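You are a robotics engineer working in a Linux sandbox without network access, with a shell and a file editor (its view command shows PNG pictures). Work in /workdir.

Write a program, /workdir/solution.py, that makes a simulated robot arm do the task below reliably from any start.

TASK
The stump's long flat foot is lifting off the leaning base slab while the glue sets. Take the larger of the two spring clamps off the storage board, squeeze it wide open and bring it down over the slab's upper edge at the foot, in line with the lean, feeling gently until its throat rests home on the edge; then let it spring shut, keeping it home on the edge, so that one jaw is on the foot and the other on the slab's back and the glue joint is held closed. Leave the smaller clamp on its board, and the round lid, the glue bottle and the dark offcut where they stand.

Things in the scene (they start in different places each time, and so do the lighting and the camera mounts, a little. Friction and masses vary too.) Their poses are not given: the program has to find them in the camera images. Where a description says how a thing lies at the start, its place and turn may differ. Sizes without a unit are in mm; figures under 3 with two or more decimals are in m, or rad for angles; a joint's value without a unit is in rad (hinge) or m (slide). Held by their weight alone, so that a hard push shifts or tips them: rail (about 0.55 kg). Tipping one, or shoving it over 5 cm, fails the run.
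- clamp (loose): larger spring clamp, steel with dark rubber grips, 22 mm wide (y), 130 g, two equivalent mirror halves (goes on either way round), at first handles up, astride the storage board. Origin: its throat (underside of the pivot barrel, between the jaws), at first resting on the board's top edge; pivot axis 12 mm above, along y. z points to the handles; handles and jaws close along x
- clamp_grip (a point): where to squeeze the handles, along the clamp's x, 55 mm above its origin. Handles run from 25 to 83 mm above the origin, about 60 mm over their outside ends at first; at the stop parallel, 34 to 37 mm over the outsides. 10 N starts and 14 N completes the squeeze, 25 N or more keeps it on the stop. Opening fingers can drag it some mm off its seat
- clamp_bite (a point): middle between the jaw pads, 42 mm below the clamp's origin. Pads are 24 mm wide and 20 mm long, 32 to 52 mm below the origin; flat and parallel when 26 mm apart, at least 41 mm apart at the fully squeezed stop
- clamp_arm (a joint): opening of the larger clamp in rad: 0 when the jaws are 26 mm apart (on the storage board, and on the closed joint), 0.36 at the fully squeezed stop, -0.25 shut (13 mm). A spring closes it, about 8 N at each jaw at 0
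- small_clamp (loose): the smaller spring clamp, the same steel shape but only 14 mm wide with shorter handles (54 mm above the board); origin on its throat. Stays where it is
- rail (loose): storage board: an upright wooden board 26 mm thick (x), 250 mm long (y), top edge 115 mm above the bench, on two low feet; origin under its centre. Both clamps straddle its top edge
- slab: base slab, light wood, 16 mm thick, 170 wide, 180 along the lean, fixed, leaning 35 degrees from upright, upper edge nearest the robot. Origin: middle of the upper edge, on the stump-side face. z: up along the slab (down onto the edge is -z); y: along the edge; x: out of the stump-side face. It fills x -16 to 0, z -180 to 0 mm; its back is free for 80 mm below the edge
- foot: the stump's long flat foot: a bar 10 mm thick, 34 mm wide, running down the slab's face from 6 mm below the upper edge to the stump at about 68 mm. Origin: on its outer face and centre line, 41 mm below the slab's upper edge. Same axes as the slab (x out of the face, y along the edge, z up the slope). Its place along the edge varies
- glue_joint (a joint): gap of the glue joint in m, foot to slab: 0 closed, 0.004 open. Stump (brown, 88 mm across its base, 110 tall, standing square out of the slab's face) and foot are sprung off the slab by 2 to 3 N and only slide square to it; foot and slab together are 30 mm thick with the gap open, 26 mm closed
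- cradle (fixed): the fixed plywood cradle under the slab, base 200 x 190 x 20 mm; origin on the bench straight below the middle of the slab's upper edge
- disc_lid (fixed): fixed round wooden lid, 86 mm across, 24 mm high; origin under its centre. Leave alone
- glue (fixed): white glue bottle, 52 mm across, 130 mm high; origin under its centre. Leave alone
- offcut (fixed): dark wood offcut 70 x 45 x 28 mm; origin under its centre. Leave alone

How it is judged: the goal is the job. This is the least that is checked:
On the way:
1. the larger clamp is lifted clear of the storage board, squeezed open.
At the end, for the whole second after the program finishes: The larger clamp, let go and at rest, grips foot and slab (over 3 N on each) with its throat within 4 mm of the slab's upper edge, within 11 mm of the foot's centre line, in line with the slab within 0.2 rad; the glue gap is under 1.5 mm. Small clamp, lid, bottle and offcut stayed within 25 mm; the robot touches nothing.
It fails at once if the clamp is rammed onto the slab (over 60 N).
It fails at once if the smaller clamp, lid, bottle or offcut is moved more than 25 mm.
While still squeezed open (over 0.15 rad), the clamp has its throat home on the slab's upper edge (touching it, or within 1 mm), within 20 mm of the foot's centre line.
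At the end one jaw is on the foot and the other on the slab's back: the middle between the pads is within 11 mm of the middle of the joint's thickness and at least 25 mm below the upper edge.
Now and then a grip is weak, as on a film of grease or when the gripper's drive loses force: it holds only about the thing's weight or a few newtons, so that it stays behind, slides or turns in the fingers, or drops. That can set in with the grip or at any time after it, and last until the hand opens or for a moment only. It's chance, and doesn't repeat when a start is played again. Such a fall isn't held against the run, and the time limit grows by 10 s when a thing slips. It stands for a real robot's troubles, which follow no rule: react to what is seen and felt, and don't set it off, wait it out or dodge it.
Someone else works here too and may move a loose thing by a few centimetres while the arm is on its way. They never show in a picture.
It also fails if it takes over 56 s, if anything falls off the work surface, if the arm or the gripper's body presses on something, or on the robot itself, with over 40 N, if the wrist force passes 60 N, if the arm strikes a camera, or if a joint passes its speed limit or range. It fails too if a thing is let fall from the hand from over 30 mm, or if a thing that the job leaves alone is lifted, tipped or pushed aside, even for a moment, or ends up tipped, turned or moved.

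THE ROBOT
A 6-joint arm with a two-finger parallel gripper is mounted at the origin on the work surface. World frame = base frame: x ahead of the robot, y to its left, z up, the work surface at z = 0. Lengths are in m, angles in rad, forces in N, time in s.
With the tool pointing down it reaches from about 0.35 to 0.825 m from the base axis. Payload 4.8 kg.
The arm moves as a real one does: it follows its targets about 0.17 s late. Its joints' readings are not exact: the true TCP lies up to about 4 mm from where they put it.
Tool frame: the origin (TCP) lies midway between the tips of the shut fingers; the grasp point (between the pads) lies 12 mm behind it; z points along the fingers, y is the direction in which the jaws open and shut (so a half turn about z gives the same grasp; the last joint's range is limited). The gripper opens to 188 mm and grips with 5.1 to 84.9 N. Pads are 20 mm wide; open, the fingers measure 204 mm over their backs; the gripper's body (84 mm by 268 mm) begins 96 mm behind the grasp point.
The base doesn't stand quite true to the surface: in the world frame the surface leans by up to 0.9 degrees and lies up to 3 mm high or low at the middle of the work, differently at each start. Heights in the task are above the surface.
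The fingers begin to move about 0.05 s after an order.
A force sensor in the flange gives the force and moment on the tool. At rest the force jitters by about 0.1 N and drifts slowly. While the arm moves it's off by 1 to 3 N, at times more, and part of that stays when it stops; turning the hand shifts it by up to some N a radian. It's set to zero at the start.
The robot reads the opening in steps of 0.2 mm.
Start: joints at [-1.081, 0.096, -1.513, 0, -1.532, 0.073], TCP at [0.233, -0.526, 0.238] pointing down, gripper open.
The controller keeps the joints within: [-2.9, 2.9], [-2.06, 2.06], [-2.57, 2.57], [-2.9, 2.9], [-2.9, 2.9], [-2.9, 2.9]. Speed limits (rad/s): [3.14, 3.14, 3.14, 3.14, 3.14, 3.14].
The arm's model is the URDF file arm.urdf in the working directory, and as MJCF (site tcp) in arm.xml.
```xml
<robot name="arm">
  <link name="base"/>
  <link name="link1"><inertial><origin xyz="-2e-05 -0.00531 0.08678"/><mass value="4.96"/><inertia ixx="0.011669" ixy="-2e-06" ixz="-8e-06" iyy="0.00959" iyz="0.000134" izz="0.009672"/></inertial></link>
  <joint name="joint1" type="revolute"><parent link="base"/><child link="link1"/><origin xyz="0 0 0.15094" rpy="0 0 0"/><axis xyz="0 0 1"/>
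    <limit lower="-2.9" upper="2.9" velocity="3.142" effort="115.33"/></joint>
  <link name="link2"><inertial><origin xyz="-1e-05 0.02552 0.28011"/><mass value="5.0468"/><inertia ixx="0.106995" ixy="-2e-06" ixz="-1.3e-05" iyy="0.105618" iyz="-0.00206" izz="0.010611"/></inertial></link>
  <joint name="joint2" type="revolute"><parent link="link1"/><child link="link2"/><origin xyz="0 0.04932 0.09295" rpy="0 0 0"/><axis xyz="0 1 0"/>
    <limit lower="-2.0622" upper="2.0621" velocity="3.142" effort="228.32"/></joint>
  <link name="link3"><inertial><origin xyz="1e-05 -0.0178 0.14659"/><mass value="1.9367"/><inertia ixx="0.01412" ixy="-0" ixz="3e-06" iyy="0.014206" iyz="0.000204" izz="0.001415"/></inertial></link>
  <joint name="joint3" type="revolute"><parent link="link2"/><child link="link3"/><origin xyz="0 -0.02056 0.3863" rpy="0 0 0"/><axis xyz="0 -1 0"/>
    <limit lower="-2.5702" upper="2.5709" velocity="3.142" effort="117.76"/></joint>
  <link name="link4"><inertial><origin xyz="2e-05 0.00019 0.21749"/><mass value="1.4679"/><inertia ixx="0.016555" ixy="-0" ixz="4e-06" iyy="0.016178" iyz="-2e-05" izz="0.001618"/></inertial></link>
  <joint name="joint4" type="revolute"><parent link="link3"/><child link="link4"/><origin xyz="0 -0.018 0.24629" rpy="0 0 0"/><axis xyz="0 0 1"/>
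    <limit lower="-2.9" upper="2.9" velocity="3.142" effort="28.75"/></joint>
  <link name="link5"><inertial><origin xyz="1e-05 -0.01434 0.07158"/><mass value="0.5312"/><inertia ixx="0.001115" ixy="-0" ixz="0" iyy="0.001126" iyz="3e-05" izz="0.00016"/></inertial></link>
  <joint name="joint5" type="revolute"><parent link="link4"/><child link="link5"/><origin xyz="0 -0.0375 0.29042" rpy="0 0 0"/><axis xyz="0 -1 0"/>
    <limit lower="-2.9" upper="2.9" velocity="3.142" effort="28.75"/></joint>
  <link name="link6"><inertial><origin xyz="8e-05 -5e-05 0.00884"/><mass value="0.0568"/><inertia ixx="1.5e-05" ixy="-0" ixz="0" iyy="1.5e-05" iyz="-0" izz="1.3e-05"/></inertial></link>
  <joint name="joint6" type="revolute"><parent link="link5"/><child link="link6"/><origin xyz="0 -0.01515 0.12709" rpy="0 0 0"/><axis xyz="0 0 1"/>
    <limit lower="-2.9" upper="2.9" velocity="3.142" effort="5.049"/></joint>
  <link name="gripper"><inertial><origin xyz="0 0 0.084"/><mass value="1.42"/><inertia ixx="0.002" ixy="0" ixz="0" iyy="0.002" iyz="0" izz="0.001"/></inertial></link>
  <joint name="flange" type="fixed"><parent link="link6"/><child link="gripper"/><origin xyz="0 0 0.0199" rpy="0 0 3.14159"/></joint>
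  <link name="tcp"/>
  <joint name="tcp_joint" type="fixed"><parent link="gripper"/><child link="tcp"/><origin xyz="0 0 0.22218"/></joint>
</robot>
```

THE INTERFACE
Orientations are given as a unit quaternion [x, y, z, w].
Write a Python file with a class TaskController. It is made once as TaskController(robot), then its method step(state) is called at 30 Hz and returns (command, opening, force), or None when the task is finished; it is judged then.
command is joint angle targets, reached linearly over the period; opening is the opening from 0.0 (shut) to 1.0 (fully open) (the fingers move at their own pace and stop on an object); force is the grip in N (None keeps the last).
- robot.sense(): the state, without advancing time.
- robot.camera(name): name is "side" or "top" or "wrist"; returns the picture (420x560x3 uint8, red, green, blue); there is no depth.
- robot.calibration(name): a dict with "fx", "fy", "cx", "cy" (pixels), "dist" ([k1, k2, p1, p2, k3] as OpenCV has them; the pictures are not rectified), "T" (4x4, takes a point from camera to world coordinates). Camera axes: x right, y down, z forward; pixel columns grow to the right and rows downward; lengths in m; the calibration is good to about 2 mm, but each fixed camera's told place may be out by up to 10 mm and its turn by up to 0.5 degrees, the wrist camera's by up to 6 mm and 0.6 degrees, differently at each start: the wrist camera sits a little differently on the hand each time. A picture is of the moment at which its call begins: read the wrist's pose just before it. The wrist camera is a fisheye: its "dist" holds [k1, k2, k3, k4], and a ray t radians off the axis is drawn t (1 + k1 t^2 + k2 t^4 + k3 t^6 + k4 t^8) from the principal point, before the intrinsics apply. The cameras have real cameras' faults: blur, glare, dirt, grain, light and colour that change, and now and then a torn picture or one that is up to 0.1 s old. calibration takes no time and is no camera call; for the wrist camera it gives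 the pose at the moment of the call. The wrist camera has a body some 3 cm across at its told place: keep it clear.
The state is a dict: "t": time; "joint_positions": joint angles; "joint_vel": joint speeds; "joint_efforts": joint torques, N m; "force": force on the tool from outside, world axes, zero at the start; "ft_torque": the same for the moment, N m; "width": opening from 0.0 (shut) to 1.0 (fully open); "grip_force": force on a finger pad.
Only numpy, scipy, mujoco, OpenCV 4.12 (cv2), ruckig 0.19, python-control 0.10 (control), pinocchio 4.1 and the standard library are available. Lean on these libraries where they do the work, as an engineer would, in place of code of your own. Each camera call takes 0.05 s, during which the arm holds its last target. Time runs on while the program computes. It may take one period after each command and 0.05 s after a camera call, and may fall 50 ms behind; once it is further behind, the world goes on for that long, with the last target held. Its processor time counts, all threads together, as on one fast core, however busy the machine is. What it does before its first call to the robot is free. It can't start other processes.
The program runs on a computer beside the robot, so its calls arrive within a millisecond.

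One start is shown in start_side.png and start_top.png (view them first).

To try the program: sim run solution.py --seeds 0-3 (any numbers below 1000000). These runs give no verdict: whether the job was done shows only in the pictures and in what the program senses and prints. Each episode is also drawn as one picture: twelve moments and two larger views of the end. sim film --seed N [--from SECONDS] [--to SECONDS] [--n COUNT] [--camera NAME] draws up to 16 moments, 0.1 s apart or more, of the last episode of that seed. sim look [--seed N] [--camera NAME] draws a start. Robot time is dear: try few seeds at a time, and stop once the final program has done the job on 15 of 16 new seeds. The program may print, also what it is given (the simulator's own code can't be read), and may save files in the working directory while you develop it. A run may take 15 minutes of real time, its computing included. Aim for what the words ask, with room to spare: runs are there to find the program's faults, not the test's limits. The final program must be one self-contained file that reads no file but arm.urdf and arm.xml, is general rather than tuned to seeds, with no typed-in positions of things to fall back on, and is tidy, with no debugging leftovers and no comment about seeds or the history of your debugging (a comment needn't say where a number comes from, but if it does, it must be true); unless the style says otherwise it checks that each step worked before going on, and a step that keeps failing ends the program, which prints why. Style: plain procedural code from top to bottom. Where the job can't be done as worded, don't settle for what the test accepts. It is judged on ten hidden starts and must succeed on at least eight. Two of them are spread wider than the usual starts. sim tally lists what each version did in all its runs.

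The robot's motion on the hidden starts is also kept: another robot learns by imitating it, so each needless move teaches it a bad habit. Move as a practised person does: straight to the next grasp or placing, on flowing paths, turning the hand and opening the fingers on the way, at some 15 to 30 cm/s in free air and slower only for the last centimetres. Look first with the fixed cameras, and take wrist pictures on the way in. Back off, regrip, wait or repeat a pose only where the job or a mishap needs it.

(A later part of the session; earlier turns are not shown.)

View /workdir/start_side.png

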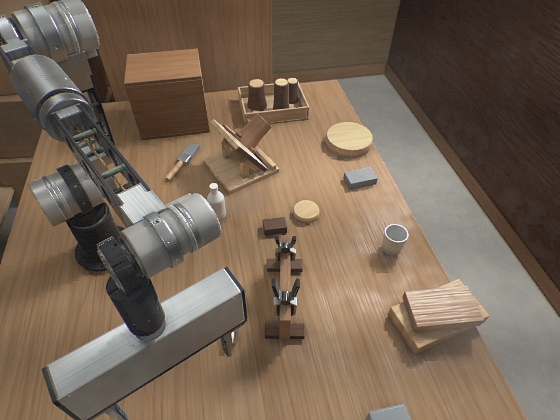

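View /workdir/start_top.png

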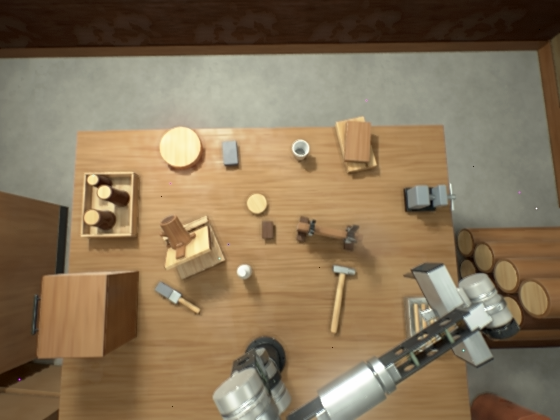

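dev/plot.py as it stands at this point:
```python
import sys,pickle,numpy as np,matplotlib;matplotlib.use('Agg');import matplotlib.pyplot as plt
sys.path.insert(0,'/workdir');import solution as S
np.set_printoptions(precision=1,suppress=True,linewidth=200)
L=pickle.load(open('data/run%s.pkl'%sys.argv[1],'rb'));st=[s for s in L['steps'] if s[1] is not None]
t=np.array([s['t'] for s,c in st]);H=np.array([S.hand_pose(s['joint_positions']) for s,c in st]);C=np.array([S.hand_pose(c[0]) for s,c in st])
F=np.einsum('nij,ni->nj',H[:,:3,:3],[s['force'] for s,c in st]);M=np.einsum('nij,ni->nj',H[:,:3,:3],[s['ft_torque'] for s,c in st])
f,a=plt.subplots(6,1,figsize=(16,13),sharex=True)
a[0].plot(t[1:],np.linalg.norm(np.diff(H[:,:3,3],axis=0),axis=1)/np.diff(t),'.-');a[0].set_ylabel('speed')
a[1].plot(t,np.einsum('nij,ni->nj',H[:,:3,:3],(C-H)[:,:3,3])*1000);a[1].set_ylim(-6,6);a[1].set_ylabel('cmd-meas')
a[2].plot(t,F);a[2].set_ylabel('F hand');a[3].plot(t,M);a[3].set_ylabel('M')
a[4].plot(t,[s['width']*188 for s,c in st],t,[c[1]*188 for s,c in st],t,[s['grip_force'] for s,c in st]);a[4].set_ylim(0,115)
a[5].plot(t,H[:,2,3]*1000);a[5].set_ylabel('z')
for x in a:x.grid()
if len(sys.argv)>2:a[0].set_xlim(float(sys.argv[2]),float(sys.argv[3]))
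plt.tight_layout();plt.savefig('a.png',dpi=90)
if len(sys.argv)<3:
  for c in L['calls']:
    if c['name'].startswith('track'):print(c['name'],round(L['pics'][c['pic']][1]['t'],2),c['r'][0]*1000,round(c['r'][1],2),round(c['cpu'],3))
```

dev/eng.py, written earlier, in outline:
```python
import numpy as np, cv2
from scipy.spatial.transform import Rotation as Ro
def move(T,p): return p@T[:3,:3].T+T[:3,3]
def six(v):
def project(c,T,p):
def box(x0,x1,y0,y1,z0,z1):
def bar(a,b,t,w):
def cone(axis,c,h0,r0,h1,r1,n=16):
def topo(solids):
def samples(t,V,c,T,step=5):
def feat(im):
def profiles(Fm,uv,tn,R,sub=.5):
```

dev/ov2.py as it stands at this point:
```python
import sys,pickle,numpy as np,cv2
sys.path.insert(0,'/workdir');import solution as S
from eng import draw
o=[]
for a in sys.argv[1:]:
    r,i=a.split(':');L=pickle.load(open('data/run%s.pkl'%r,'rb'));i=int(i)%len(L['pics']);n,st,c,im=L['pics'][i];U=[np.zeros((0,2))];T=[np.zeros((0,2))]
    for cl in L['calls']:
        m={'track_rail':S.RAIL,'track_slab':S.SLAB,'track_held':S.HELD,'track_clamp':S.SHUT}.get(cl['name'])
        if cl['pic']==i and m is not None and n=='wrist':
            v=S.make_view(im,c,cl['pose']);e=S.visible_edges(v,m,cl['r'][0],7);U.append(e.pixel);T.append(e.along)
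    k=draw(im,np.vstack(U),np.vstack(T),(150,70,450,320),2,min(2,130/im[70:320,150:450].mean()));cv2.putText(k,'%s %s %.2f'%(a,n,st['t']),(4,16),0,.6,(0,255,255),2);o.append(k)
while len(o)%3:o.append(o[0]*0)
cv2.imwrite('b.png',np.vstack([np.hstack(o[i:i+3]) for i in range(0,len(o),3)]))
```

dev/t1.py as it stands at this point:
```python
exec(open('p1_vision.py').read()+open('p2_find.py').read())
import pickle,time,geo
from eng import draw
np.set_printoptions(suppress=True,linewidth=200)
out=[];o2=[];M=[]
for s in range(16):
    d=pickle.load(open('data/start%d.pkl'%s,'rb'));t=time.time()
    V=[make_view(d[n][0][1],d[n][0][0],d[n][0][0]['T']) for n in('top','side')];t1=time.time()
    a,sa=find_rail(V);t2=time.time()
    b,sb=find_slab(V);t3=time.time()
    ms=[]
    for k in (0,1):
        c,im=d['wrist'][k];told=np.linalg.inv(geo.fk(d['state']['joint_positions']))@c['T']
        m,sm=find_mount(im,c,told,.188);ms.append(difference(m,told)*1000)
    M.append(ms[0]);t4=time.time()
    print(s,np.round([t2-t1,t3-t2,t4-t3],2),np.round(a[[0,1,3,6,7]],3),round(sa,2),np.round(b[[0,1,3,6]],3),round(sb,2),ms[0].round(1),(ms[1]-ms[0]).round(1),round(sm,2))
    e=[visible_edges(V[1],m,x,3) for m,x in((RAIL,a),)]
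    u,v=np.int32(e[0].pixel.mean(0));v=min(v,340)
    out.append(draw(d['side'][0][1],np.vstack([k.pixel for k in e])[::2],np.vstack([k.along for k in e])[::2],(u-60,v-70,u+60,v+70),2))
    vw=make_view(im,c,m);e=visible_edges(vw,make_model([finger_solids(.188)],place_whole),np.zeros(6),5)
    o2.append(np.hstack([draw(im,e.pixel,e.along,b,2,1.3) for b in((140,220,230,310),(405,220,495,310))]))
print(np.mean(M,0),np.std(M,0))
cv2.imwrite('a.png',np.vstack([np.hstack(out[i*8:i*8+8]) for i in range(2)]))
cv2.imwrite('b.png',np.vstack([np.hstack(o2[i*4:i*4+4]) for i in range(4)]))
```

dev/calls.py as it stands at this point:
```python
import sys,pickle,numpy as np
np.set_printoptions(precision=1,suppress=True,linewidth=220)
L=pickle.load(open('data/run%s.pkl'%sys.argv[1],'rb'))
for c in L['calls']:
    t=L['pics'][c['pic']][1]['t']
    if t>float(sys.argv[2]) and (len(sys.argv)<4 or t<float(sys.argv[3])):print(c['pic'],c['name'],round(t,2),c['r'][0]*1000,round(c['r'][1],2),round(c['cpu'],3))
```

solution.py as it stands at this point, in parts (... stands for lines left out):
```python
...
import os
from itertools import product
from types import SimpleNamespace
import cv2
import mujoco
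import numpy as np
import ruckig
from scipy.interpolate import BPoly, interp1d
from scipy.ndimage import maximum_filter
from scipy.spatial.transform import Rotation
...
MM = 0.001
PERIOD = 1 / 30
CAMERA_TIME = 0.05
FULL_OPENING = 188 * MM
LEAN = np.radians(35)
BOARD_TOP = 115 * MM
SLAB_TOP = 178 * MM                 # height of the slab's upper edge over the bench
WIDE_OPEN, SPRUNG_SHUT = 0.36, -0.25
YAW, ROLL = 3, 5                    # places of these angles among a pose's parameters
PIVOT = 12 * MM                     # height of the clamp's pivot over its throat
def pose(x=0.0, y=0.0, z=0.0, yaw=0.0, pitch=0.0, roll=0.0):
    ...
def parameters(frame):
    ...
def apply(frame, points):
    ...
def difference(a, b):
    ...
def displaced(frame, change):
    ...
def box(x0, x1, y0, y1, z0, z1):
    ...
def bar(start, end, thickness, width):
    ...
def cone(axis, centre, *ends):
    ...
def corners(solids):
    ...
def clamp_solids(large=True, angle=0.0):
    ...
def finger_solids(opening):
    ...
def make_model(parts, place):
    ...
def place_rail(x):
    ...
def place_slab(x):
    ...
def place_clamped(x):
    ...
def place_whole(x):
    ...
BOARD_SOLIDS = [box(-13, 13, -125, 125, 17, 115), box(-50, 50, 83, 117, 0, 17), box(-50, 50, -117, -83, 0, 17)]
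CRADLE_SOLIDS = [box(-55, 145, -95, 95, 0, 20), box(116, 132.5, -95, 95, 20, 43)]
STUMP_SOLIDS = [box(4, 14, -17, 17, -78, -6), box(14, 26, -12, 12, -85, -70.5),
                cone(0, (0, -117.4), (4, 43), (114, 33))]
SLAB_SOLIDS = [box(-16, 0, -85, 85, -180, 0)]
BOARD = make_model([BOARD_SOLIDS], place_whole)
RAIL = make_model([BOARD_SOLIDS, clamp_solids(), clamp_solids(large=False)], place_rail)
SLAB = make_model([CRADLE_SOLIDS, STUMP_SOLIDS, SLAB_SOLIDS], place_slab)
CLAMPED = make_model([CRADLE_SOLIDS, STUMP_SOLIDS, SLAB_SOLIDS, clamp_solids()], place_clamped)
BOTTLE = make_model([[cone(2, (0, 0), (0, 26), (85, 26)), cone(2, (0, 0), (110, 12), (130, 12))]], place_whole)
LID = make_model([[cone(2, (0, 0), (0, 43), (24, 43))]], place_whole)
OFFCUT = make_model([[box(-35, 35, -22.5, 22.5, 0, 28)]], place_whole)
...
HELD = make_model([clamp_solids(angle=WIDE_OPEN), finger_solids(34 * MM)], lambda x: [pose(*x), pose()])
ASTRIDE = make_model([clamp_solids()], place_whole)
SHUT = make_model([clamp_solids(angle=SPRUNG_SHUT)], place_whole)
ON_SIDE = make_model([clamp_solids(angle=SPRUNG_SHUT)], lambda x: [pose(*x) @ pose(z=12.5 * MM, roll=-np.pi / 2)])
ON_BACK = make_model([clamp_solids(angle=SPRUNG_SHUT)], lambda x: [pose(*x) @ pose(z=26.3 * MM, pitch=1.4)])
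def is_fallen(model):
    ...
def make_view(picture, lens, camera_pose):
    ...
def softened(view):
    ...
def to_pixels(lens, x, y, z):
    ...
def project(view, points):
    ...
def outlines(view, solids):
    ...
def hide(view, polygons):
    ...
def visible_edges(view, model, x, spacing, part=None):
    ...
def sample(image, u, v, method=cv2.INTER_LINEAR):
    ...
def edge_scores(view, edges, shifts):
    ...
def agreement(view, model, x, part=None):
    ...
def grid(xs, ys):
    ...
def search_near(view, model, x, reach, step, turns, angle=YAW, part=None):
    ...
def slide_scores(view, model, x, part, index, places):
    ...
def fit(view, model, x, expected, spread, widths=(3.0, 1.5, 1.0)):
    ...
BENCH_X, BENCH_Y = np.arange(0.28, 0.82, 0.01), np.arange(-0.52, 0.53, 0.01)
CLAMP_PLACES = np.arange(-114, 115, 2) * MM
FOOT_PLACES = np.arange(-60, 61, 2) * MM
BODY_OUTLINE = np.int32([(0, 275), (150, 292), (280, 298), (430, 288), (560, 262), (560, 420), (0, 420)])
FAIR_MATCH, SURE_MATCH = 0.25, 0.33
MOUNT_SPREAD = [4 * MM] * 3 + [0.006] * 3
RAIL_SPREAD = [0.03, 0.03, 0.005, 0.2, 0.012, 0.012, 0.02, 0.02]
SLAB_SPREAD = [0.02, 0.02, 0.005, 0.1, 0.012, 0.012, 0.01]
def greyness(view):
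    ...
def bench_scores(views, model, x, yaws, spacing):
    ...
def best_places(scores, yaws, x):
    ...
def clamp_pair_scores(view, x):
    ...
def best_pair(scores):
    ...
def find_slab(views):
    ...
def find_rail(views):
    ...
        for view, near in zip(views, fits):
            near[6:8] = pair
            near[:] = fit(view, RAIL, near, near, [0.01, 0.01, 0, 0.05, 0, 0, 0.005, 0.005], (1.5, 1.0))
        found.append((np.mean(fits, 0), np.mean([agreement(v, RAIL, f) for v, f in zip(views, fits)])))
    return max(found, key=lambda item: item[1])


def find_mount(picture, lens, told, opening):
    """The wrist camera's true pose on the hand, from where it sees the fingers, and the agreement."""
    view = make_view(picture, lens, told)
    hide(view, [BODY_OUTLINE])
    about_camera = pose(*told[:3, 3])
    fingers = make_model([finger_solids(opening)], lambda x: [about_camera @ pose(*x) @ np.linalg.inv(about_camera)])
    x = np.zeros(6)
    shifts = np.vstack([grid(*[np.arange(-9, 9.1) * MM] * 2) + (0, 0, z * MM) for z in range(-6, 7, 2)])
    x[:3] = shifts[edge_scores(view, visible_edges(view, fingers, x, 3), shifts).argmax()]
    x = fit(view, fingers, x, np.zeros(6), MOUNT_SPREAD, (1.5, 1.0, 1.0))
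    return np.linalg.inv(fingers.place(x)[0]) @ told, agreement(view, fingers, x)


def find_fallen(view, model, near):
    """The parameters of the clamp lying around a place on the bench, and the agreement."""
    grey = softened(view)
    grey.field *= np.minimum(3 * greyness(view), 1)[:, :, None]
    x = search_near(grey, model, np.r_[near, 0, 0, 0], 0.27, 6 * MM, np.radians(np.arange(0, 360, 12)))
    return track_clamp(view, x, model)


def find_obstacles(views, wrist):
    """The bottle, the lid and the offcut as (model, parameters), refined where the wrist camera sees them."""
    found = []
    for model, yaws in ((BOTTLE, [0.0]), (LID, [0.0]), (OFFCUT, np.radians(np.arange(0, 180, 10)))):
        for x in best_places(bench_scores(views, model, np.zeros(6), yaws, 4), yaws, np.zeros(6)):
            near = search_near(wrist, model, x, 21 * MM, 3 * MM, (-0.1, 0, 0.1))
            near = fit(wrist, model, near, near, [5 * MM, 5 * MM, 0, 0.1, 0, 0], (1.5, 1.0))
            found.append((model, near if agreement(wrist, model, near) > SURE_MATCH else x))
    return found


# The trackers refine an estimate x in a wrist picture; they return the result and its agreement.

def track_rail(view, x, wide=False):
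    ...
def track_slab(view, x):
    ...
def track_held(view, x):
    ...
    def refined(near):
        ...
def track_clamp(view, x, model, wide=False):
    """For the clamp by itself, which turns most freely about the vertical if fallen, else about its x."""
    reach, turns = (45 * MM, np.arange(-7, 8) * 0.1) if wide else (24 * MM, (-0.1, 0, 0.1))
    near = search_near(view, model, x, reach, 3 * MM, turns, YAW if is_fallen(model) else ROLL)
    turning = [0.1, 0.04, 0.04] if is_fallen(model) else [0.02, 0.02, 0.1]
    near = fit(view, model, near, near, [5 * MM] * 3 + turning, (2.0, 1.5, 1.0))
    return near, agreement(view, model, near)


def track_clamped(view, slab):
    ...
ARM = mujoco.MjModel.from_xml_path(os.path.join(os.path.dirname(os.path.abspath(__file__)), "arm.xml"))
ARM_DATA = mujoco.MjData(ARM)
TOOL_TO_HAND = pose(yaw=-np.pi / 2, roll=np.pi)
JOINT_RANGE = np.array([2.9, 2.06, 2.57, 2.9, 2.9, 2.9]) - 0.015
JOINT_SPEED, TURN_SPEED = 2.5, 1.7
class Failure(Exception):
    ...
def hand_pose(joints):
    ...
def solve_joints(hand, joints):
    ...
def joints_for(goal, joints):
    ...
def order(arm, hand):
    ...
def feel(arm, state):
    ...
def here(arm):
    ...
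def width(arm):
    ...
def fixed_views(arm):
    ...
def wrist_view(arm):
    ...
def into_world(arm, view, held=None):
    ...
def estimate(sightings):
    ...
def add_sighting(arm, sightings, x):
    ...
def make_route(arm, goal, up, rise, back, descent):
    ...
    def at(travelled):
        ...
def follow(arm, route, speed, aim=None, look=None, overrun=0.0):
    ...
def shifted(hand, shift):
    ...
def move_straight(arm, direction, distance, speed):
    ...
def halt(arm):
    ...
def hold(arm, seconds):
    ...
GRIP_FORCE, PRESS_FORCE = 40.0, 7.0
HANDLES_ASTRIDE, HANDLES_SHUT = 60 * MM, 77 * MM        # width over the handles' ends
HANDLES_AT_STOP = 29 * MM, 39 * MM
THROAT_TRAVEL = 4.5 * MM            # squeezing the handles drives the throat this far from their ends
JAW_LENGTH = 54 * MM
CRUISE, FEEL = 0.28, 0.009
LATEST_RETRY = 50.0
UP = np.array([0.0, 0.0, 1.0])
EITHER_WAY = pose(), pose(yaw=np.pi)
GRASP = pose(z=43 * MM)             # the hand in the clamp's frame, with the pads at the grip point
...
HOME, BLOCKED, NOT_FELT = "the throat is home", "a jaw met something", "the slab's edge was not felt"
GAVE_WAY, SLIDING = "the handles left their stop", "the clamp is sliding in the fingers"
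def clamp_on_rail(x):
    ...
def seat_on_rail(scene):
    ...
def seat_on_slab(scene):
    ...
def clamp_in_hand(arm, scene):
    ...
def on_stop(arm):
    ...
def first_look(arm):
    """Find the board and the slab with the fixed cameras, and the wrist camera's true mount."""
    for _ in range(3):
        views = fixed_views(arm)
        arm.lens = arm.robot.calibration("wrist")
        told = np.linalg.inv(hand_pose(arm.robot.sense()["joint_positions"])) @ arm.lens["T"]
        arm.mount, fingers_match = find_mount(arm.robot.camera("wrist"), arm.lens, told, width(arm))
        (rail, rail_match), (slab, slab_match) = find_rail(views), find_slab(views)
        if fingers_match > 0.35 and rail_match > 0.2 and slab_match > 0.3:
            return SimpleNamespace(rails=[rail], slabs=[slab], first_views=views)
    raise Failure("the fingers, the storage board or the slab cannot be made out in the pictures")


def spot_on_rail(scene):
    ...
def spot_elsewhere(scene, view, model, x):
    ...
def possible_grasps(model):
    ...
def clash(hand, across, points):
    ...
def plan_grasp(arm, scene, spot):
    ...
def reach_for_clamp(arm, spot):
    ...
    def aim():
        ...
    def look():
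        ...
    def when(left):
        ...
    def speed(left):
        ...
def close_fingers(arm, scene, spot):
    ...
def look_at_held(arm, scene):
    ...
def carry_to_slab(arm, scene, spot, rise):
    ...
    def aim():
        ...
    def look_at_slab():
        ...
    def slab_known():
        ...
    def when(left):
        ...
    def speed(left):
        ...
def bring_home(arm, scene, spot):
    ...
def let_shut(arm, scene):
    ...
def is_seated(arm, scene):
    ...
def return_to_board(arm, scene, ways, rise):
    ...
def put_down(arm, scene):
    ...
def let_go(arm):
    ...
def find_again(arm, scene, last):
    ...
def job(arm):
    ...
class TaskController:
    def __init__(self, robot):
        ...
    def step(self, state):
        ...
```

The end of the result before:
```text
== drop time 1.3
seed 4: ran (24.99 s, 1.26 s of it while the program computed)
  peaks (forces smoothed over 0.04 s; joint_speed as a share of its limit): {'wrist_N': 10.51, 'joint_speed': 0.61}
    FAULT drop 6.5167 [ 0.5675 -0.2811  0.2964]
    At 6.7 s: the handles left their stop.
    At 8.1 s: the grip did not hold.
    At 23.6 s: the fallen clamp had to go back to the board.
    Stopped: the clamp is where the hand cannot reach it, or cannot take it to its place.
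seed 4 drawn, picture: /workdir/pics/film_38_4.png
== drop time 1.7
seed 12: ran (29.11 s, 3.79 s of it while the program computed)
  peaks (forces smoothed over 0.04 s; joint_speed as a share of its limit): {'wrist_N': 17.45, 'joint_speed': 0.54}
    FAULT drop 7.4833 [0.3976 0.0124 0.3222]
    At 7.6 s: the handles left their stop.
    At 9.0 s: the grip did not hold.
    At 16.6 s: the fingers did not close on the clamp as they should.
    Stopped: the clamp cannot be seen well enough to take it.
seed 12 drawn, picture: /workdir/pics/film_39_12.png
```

```bash
cd /workdir/dev; python3 calls.py 4 8 | cut -c1-120; python3 calls.py 12 8 21| cut -c1-120; sed -i "s/'track_clamp':S.SHUT}/'track_clamp':getattr(S,a.split(':')[2] if a.count(':')>1 else 'SHUT')}/; s/r,i=a.split(':')/r,i=a.split(':')[:2]/" ov2.py; python3 plot.py 4 6 25
```

View /workdir/pics/film_38_4.png

View /workdir/pics/film_39_12.png

```text
14 track_clamp 8.07 [592.9 -83.5   0.5  54.4 -38.6   7.5] 0.55 0.012
14 find_fallen 8.07 [592.9 -83.5   0.5  54.4 -38.6   7.5] 0.55 0.316
14 track_clamp 8.07 [ 622.3  -60.2    0.2 4698.5    7.7   42.6] 0.33 0.012
14 find_fallen 8.07 [ 622.3  -60.2    0.2 4698.5    7.7   42.6] 0.33 0.293
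15 track_clamp 12.32 [594.4 -83.8   0.3  76.4 -26.3  -1.2] 0.5 0.011
16 track_clamp 12.54 [594.  -83.8   0.6  72.6  -9.5  -3.3] 0.53 0.011
17 track_clamp 12.76 [593.7 -83.5   0.9  67.1   5.2  -3.4] 0.54 0.008
18 track_clamp 12.97 [593.4 -83.7   0.5  71.4  13.6  -4.8] 0.56 0.008
19 track_clamp 13.19 [593.3 -83.5   0.9  70.5  20.5  -7.3] 0.55 0.012
20 track_clamp 13.41 [593.6 -87.4  -1.9  68.6  23.6  -2.4] 0.56 0.012
21 track_clamp 13.62 [593.4 -82.6   2.2  62.3  19.4  17.6] 0.55 0.012
22 track_clamp 13.84 [594.4 -85.8  -0.2  64.3  12.5  18.6] 0.58 0.016
23 track_clamp 14.06 [593.4 -82.4   2.3  63.7  18.4  17.6] 0.59 0.012
24 track_clamp 14.28 [593.2 -82.4   2.1  64.3  26.3  14. ] 0.6 0.015
25 track_clamp 14.49 [593.8 -86.3  -1.5  64.8  25.4  11. ] 0.58 0.012
26 track_clamp 14.71 [593.8 -85.2  -0.6  68.2  19.5   1.5] 0.6 0.014
27 track_clamp 23.56 [ 595.7 -366.4  161.4   -8.9    8.2 -606.9] 0.31 0.044
27 track_clamp 23.56 [ 594.5 -398.8  171.   -19.2    8.2  -21.7] 0.53 0.044
13 track_clamp 9.03 [ 223.7 -284.8   -1.  4677.2   -5.4    0.2] 0.25 0.008
13 find_fallen 9.03 [ 223.7 -284.8   -1.  4677.2   -5.4    0.2] 0.25 0.299
13 track_clamp 9.03 [ 188.4 -273.7   -0.7 3001.3   -4.3    3.6] 0.46 0.008
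13 find_fallen 9.03 [ 188.4 -273.7   -0.7 3001.3   -4.3    3.6] 0.46 0.245
14 track_clamp 11.87 [ 164.5 -272.8   -0.  2930.2    4.6   63.8] 0.67 0.012
15 track_clamp 12.08 [ 168.2 -291.5    4.6 2944.6   26.4   86.5] 0.64 0.007
16 track_clamp 12.3 [ 165.7 -285.5   15.1 2925.4   28.4   93.3] 0.47 0.008
17 track_clamp 12.52 [ 172.2 -285.8   15.  2932.4   27.1   96.1] 0.56 0.012
18 track_clamp 12.73 [ 174.9 -291.3   13.2 3001.    26.4  109.2] 0.51 0.012
19 track_clamp 12.95 [ 176.5 -286.2   15.9 2926.3   25.9  103.2] 0.44 0.012
20 track_clamp 13.17 [ 199.8 -280.8   12.2 2937.5   20.   107.9] 0.35 0.008
21 track_clamp 13.38 [ 190.8 -278.4   14.3 2936.    17.4  108.6] 0.3 0.012
22 track_clamp 13.6 [ 183.  -286.7   14.7 2922.1   17.2  118.5] 0.51 0.012
23 track_clamp 13.82 [ 185.6 -277.7   11.4 2938.4   22.   116.8] 0.4 0.012
24 track_clamp 14.03 [ 186.3 -278.1   10.8 2941.5   15.5  120.4] 0.39 0.012
25 track_clamp 16.55 [ 424.6 -179.5   -2.3  480.4   -3.6    3.8] 0.22 0.012
25 find_fallen 16.55 [ 424.6 -179.5   -2.3  480.4   -3.6    3.8] 0.22 0.856
25 track_clamp 16.55 [ 134.4 -597.     2.  2802.    -6.2   -1.4] 0.31 0.008
25 find_fallen 16.55 [ 134.4 -597.     2.  2802.    -6.2   -1.4] 0.31 0.804
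26 track_clamp 18.78 [ 114.3 -584.5   -0.1 4735.5   16.2   -2.5] 0.36 0.011
26 find_fallen 18.78 [ 114.3 -584.5   -0.1 4735.5   16.2   -2.5] 0.36 0.787
26 track_clamp 18.78 [ 135.2 -595.8    1.1 2831.6   13.    -6.9] 0.32 0.012
26 find_fallen 18.78 [ 135.2 -595.8    1.1 2831.6   13.    -6.9] 0.32 0.759
```

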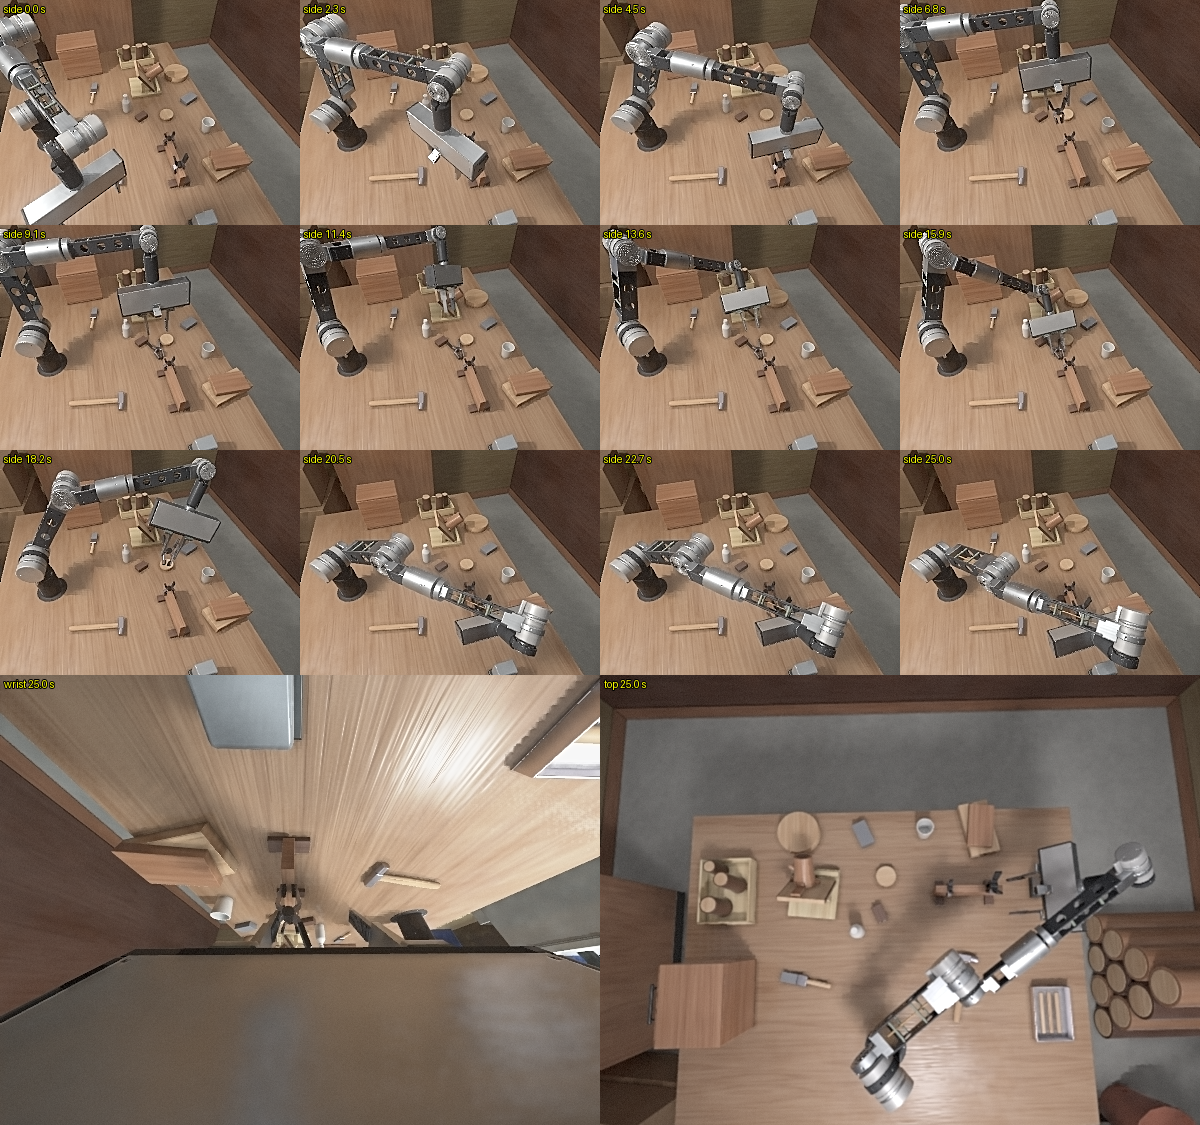

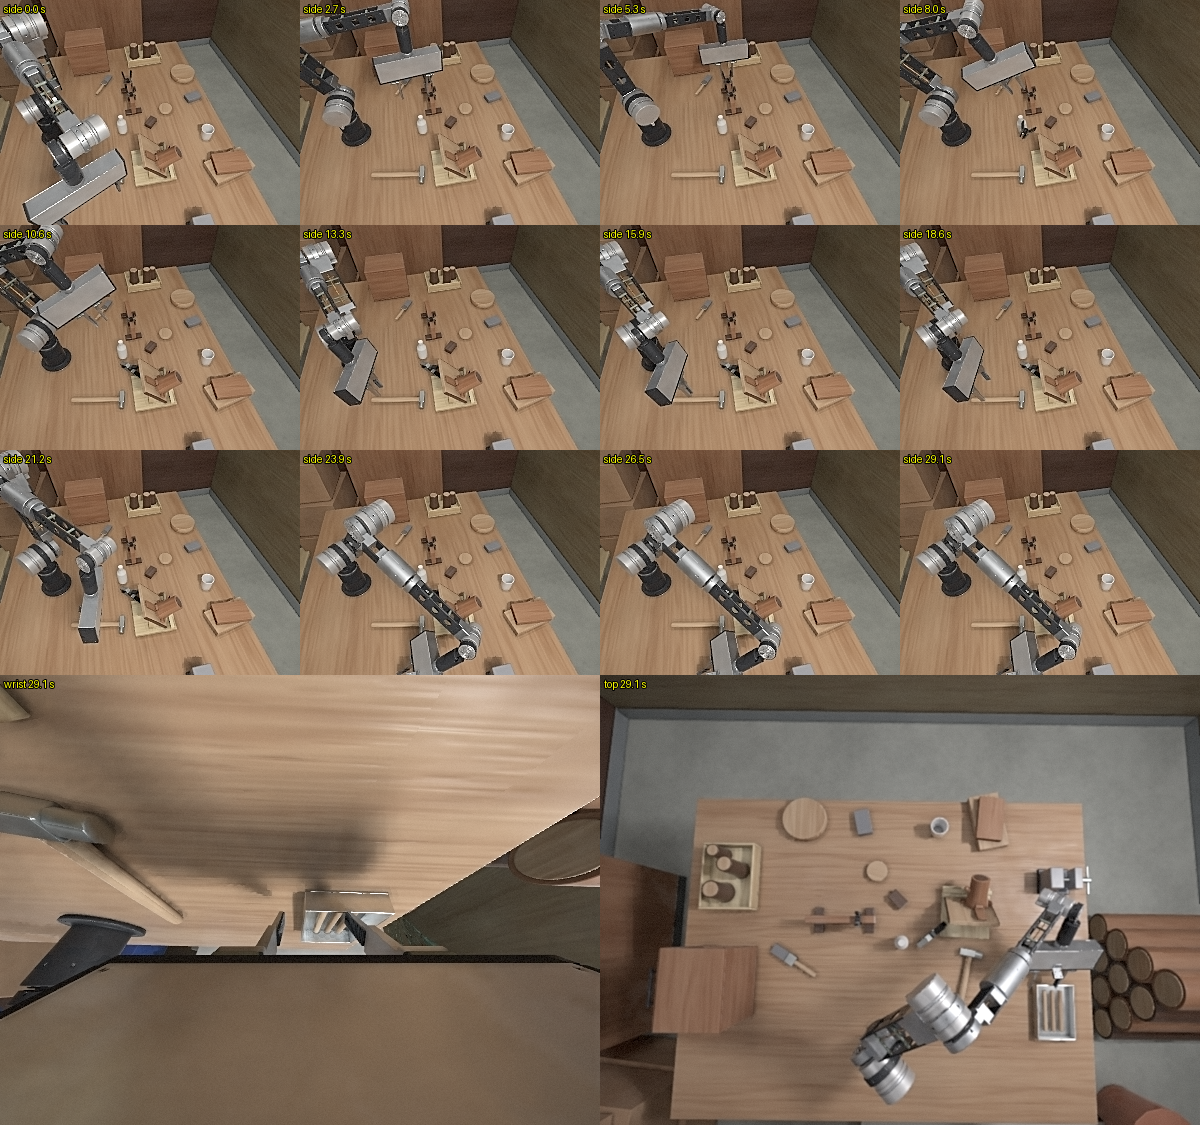

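```bash
cd /workdir/dev; export OMP_NUM_THREADS=1; python3 - <<'E'
s=open('p2_find.py').read()
a=s.index('def find_fallen');b=s.index('def find_obstacles')
s=s[:a]+'''def find_fallen(view, model, near):
    """The parameters of the clamp lying around a place on the bench, and the agreement.

    Only edges beside dark grey count, and a match whose handles are not dark is none.
    """
    dark = (view.colour[:, :, 0] < 0.55) & (greyness(view) > 0.3)
    masked = softened(view)
    masked.field *= cv2.dilate(np.float32(dark), np.ones((15, 15)))[:, :, None]
    x = search_near(masked, model, np.r_[near, 0, 0, 0], 0.25, 6 * MM, np.radians(np.arange(0, 360, 12)))
    x, match = track_clamp(view, x, model)
    handles = np.linspace([(27, 0, 40), (-27, 0, 40)], [(34, 0, 70), (-34, 0, 70)], 5).reshape(-1, 3) * MM
    light = sample(view.colour, *project(view, apply(model.place(x)[0], handles)).T[:, :, None])[:, 0, 0]
    return x, match * (np.median(light) < 0.65)


'''+s[b:]
s=s.replace("turning = [0.1, 0.04, 0.04] if","turning = [0.1, 0.1, 0.04] if")
open('p2_find.py','w').write(s)
E
cat p1_vision.py p2_find.py p3_arm.py p4_job.py > ../solution.py
cat > t4.py <<'E'
import sys,pickle,time,numpy as np,cv2
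sys.path.insert(0,'/workdir');import solution as S
from eng import draw
np.set_printoptions(precision=1,suppress=True,linewidth=220);o=[]
for a in sys.argv[1:]:
    L=pickle.load(open('data/run%s.pkl'%a,'rb'));C=lambda n:[k for k in L['calls'] if k['name']==n]
    mount=C('find_mount')[-1]['r'][0];k=C('find_fallen')[0];i=k['pic']
    while L['pics'][i][0]!='wrist':i-=1
    n,st,c,im=L['pics'][i];v=S.make_view(im,c,mount);S.hide(v,[S.BODY_OUTLINE]+S.outlines(v,S.finger_solids(st['width']*.188)));v.pose=S.hand_pose(st['joint_positions'])@mount
    for m in (S.ON_SIDE,S.ON_BACK):
        x,sc=S.find_fallen(v,m,k['args'][0]);print(a,k['args'][0]*1000,x*1000,sc)
        e=S.visible_edges(v,m,x,6);o.append(draw(im,e.pixel,e.along,(150,0,500,300),2))
    obs=S.find_obstacles([S.make_view(p[3],p[2],p[2]['T']) for p in L['pics'][:2]],v);E=[S.visible_edges(v,m,x,5) for m,x in obs];print([x[[0,1,3]]*1000 for m,x in obs])
    o.append(draw(im,np.vstack([e.pixel for e in E]),np.vstack([e.along for e in E]),(150,0,500,300),2))
cv2.imwrite('b.png',np.vstack([np.hstack(o[i:i+3]) for i in range(0,len(o),3)]))
E
python3 t4.py 4 12 15; python3 -c "
import pickle,numpy as np
np.set_printoptions(precision=2,suppress=True)
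for s,c in pickle.load(open('data/run4.pkl','rb'))['steps'][::25]:print(round(s['t'],1),s['joint_positions'])" | tail -14
```

View /workdir/dev/b.png

```text
4 [ 552.8 -212.7    0. ] [593.9 -83.8   0.7  54.  -88.5   3.5] 0.55066437
4 [ 552.8 -212.7    0. ] [ 572.8  -62.6    0.6 4932.4   26.8   -5.1] 0.46681672
[array([447.9,  97.6,  -0.5]), array([669.2, -13.4,  93.1]), array([ 520. ,  230. , 1396.3]), array([ 530. ,  220. , 2967.1]), array([530., 210.,   0.])]
12 [398.2 -58.6   0. ] [ 180.8 -278.     0.7 1171.4  -28.3    0.5] 0.0
12 [398.2 -58.6   0. ] [ 188.4 -273.7   -0.7 2997.1  -11.2    6.7] 0.48076367
[array([371.5, -55.7, -90.8]), array([651.3,  41.3,  95.9]), array([536.6, -41.5,  91.5]), array([540.5, -40.7, 761.6]), array([ 413.7, -340.3, 1551. ]), array([330. , 420. , 872.7])]
15 [ 508.5 -156.2    0. ] [591.8 -25.5  -1.  174.1 -46.9  16.4] 0.5200963
15 [ 508.5 -156.2    0. ] [ 573.8   -4.9    0.3 4968.9   -1.8   59.3] 0.0
[array([415. ,  88. , -96.9]), array([658.4,  -4.1, 100.7]), array([524.1,  -5.4,  11.3]), array([520.3,  -8.7, 573.1]), array([766.7,  40.4,   9.1]), array([ 754.6,   54. , 1569.5])]
11.9 [ 0.49  0.26 -1.56 -0.63 -1.68  1.77]
12.9 [ 0.55  0.34 -1.65 -0.69 -1.56  2.22]
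14.0 [ 0.43  0.39 -1.74 -0.73 -1.42  2.19]
15.0 [ 0.35  0.43 -1.79 -0.76 -1.31  2.2 ]
15.9 [ 0.31  0.45 -1.81 -0.79 -1.26  2.21]
16.7 [ 0.31  0.4  -1.8  -0.78 -1.3   2.16]
17.5 [ 0.31  0.22 -1.65 -0.74 -1.55  1.93]
18.4 [-0.29  0.8  -0.54 -0.05 -2.24  1.52]
19.2 [-0.79  1.11 -0.23  0.69 -2.28  1.13]
20.0 [-0.8   1.14 -0.3   0.66 -2.21  1.05]
20.9 [-0.8   1.13 -0.35  0.64 -2.17  1.02]
21.7 [-0.8   1.13 -0.37  0.63 -2.16  1.01]
22.5 [-0.8   1.13 -0.37  0.63 -2.16  1.01]
23.4 [-0.85  1.34  0.08  0.69 -2.4   1.11]
```

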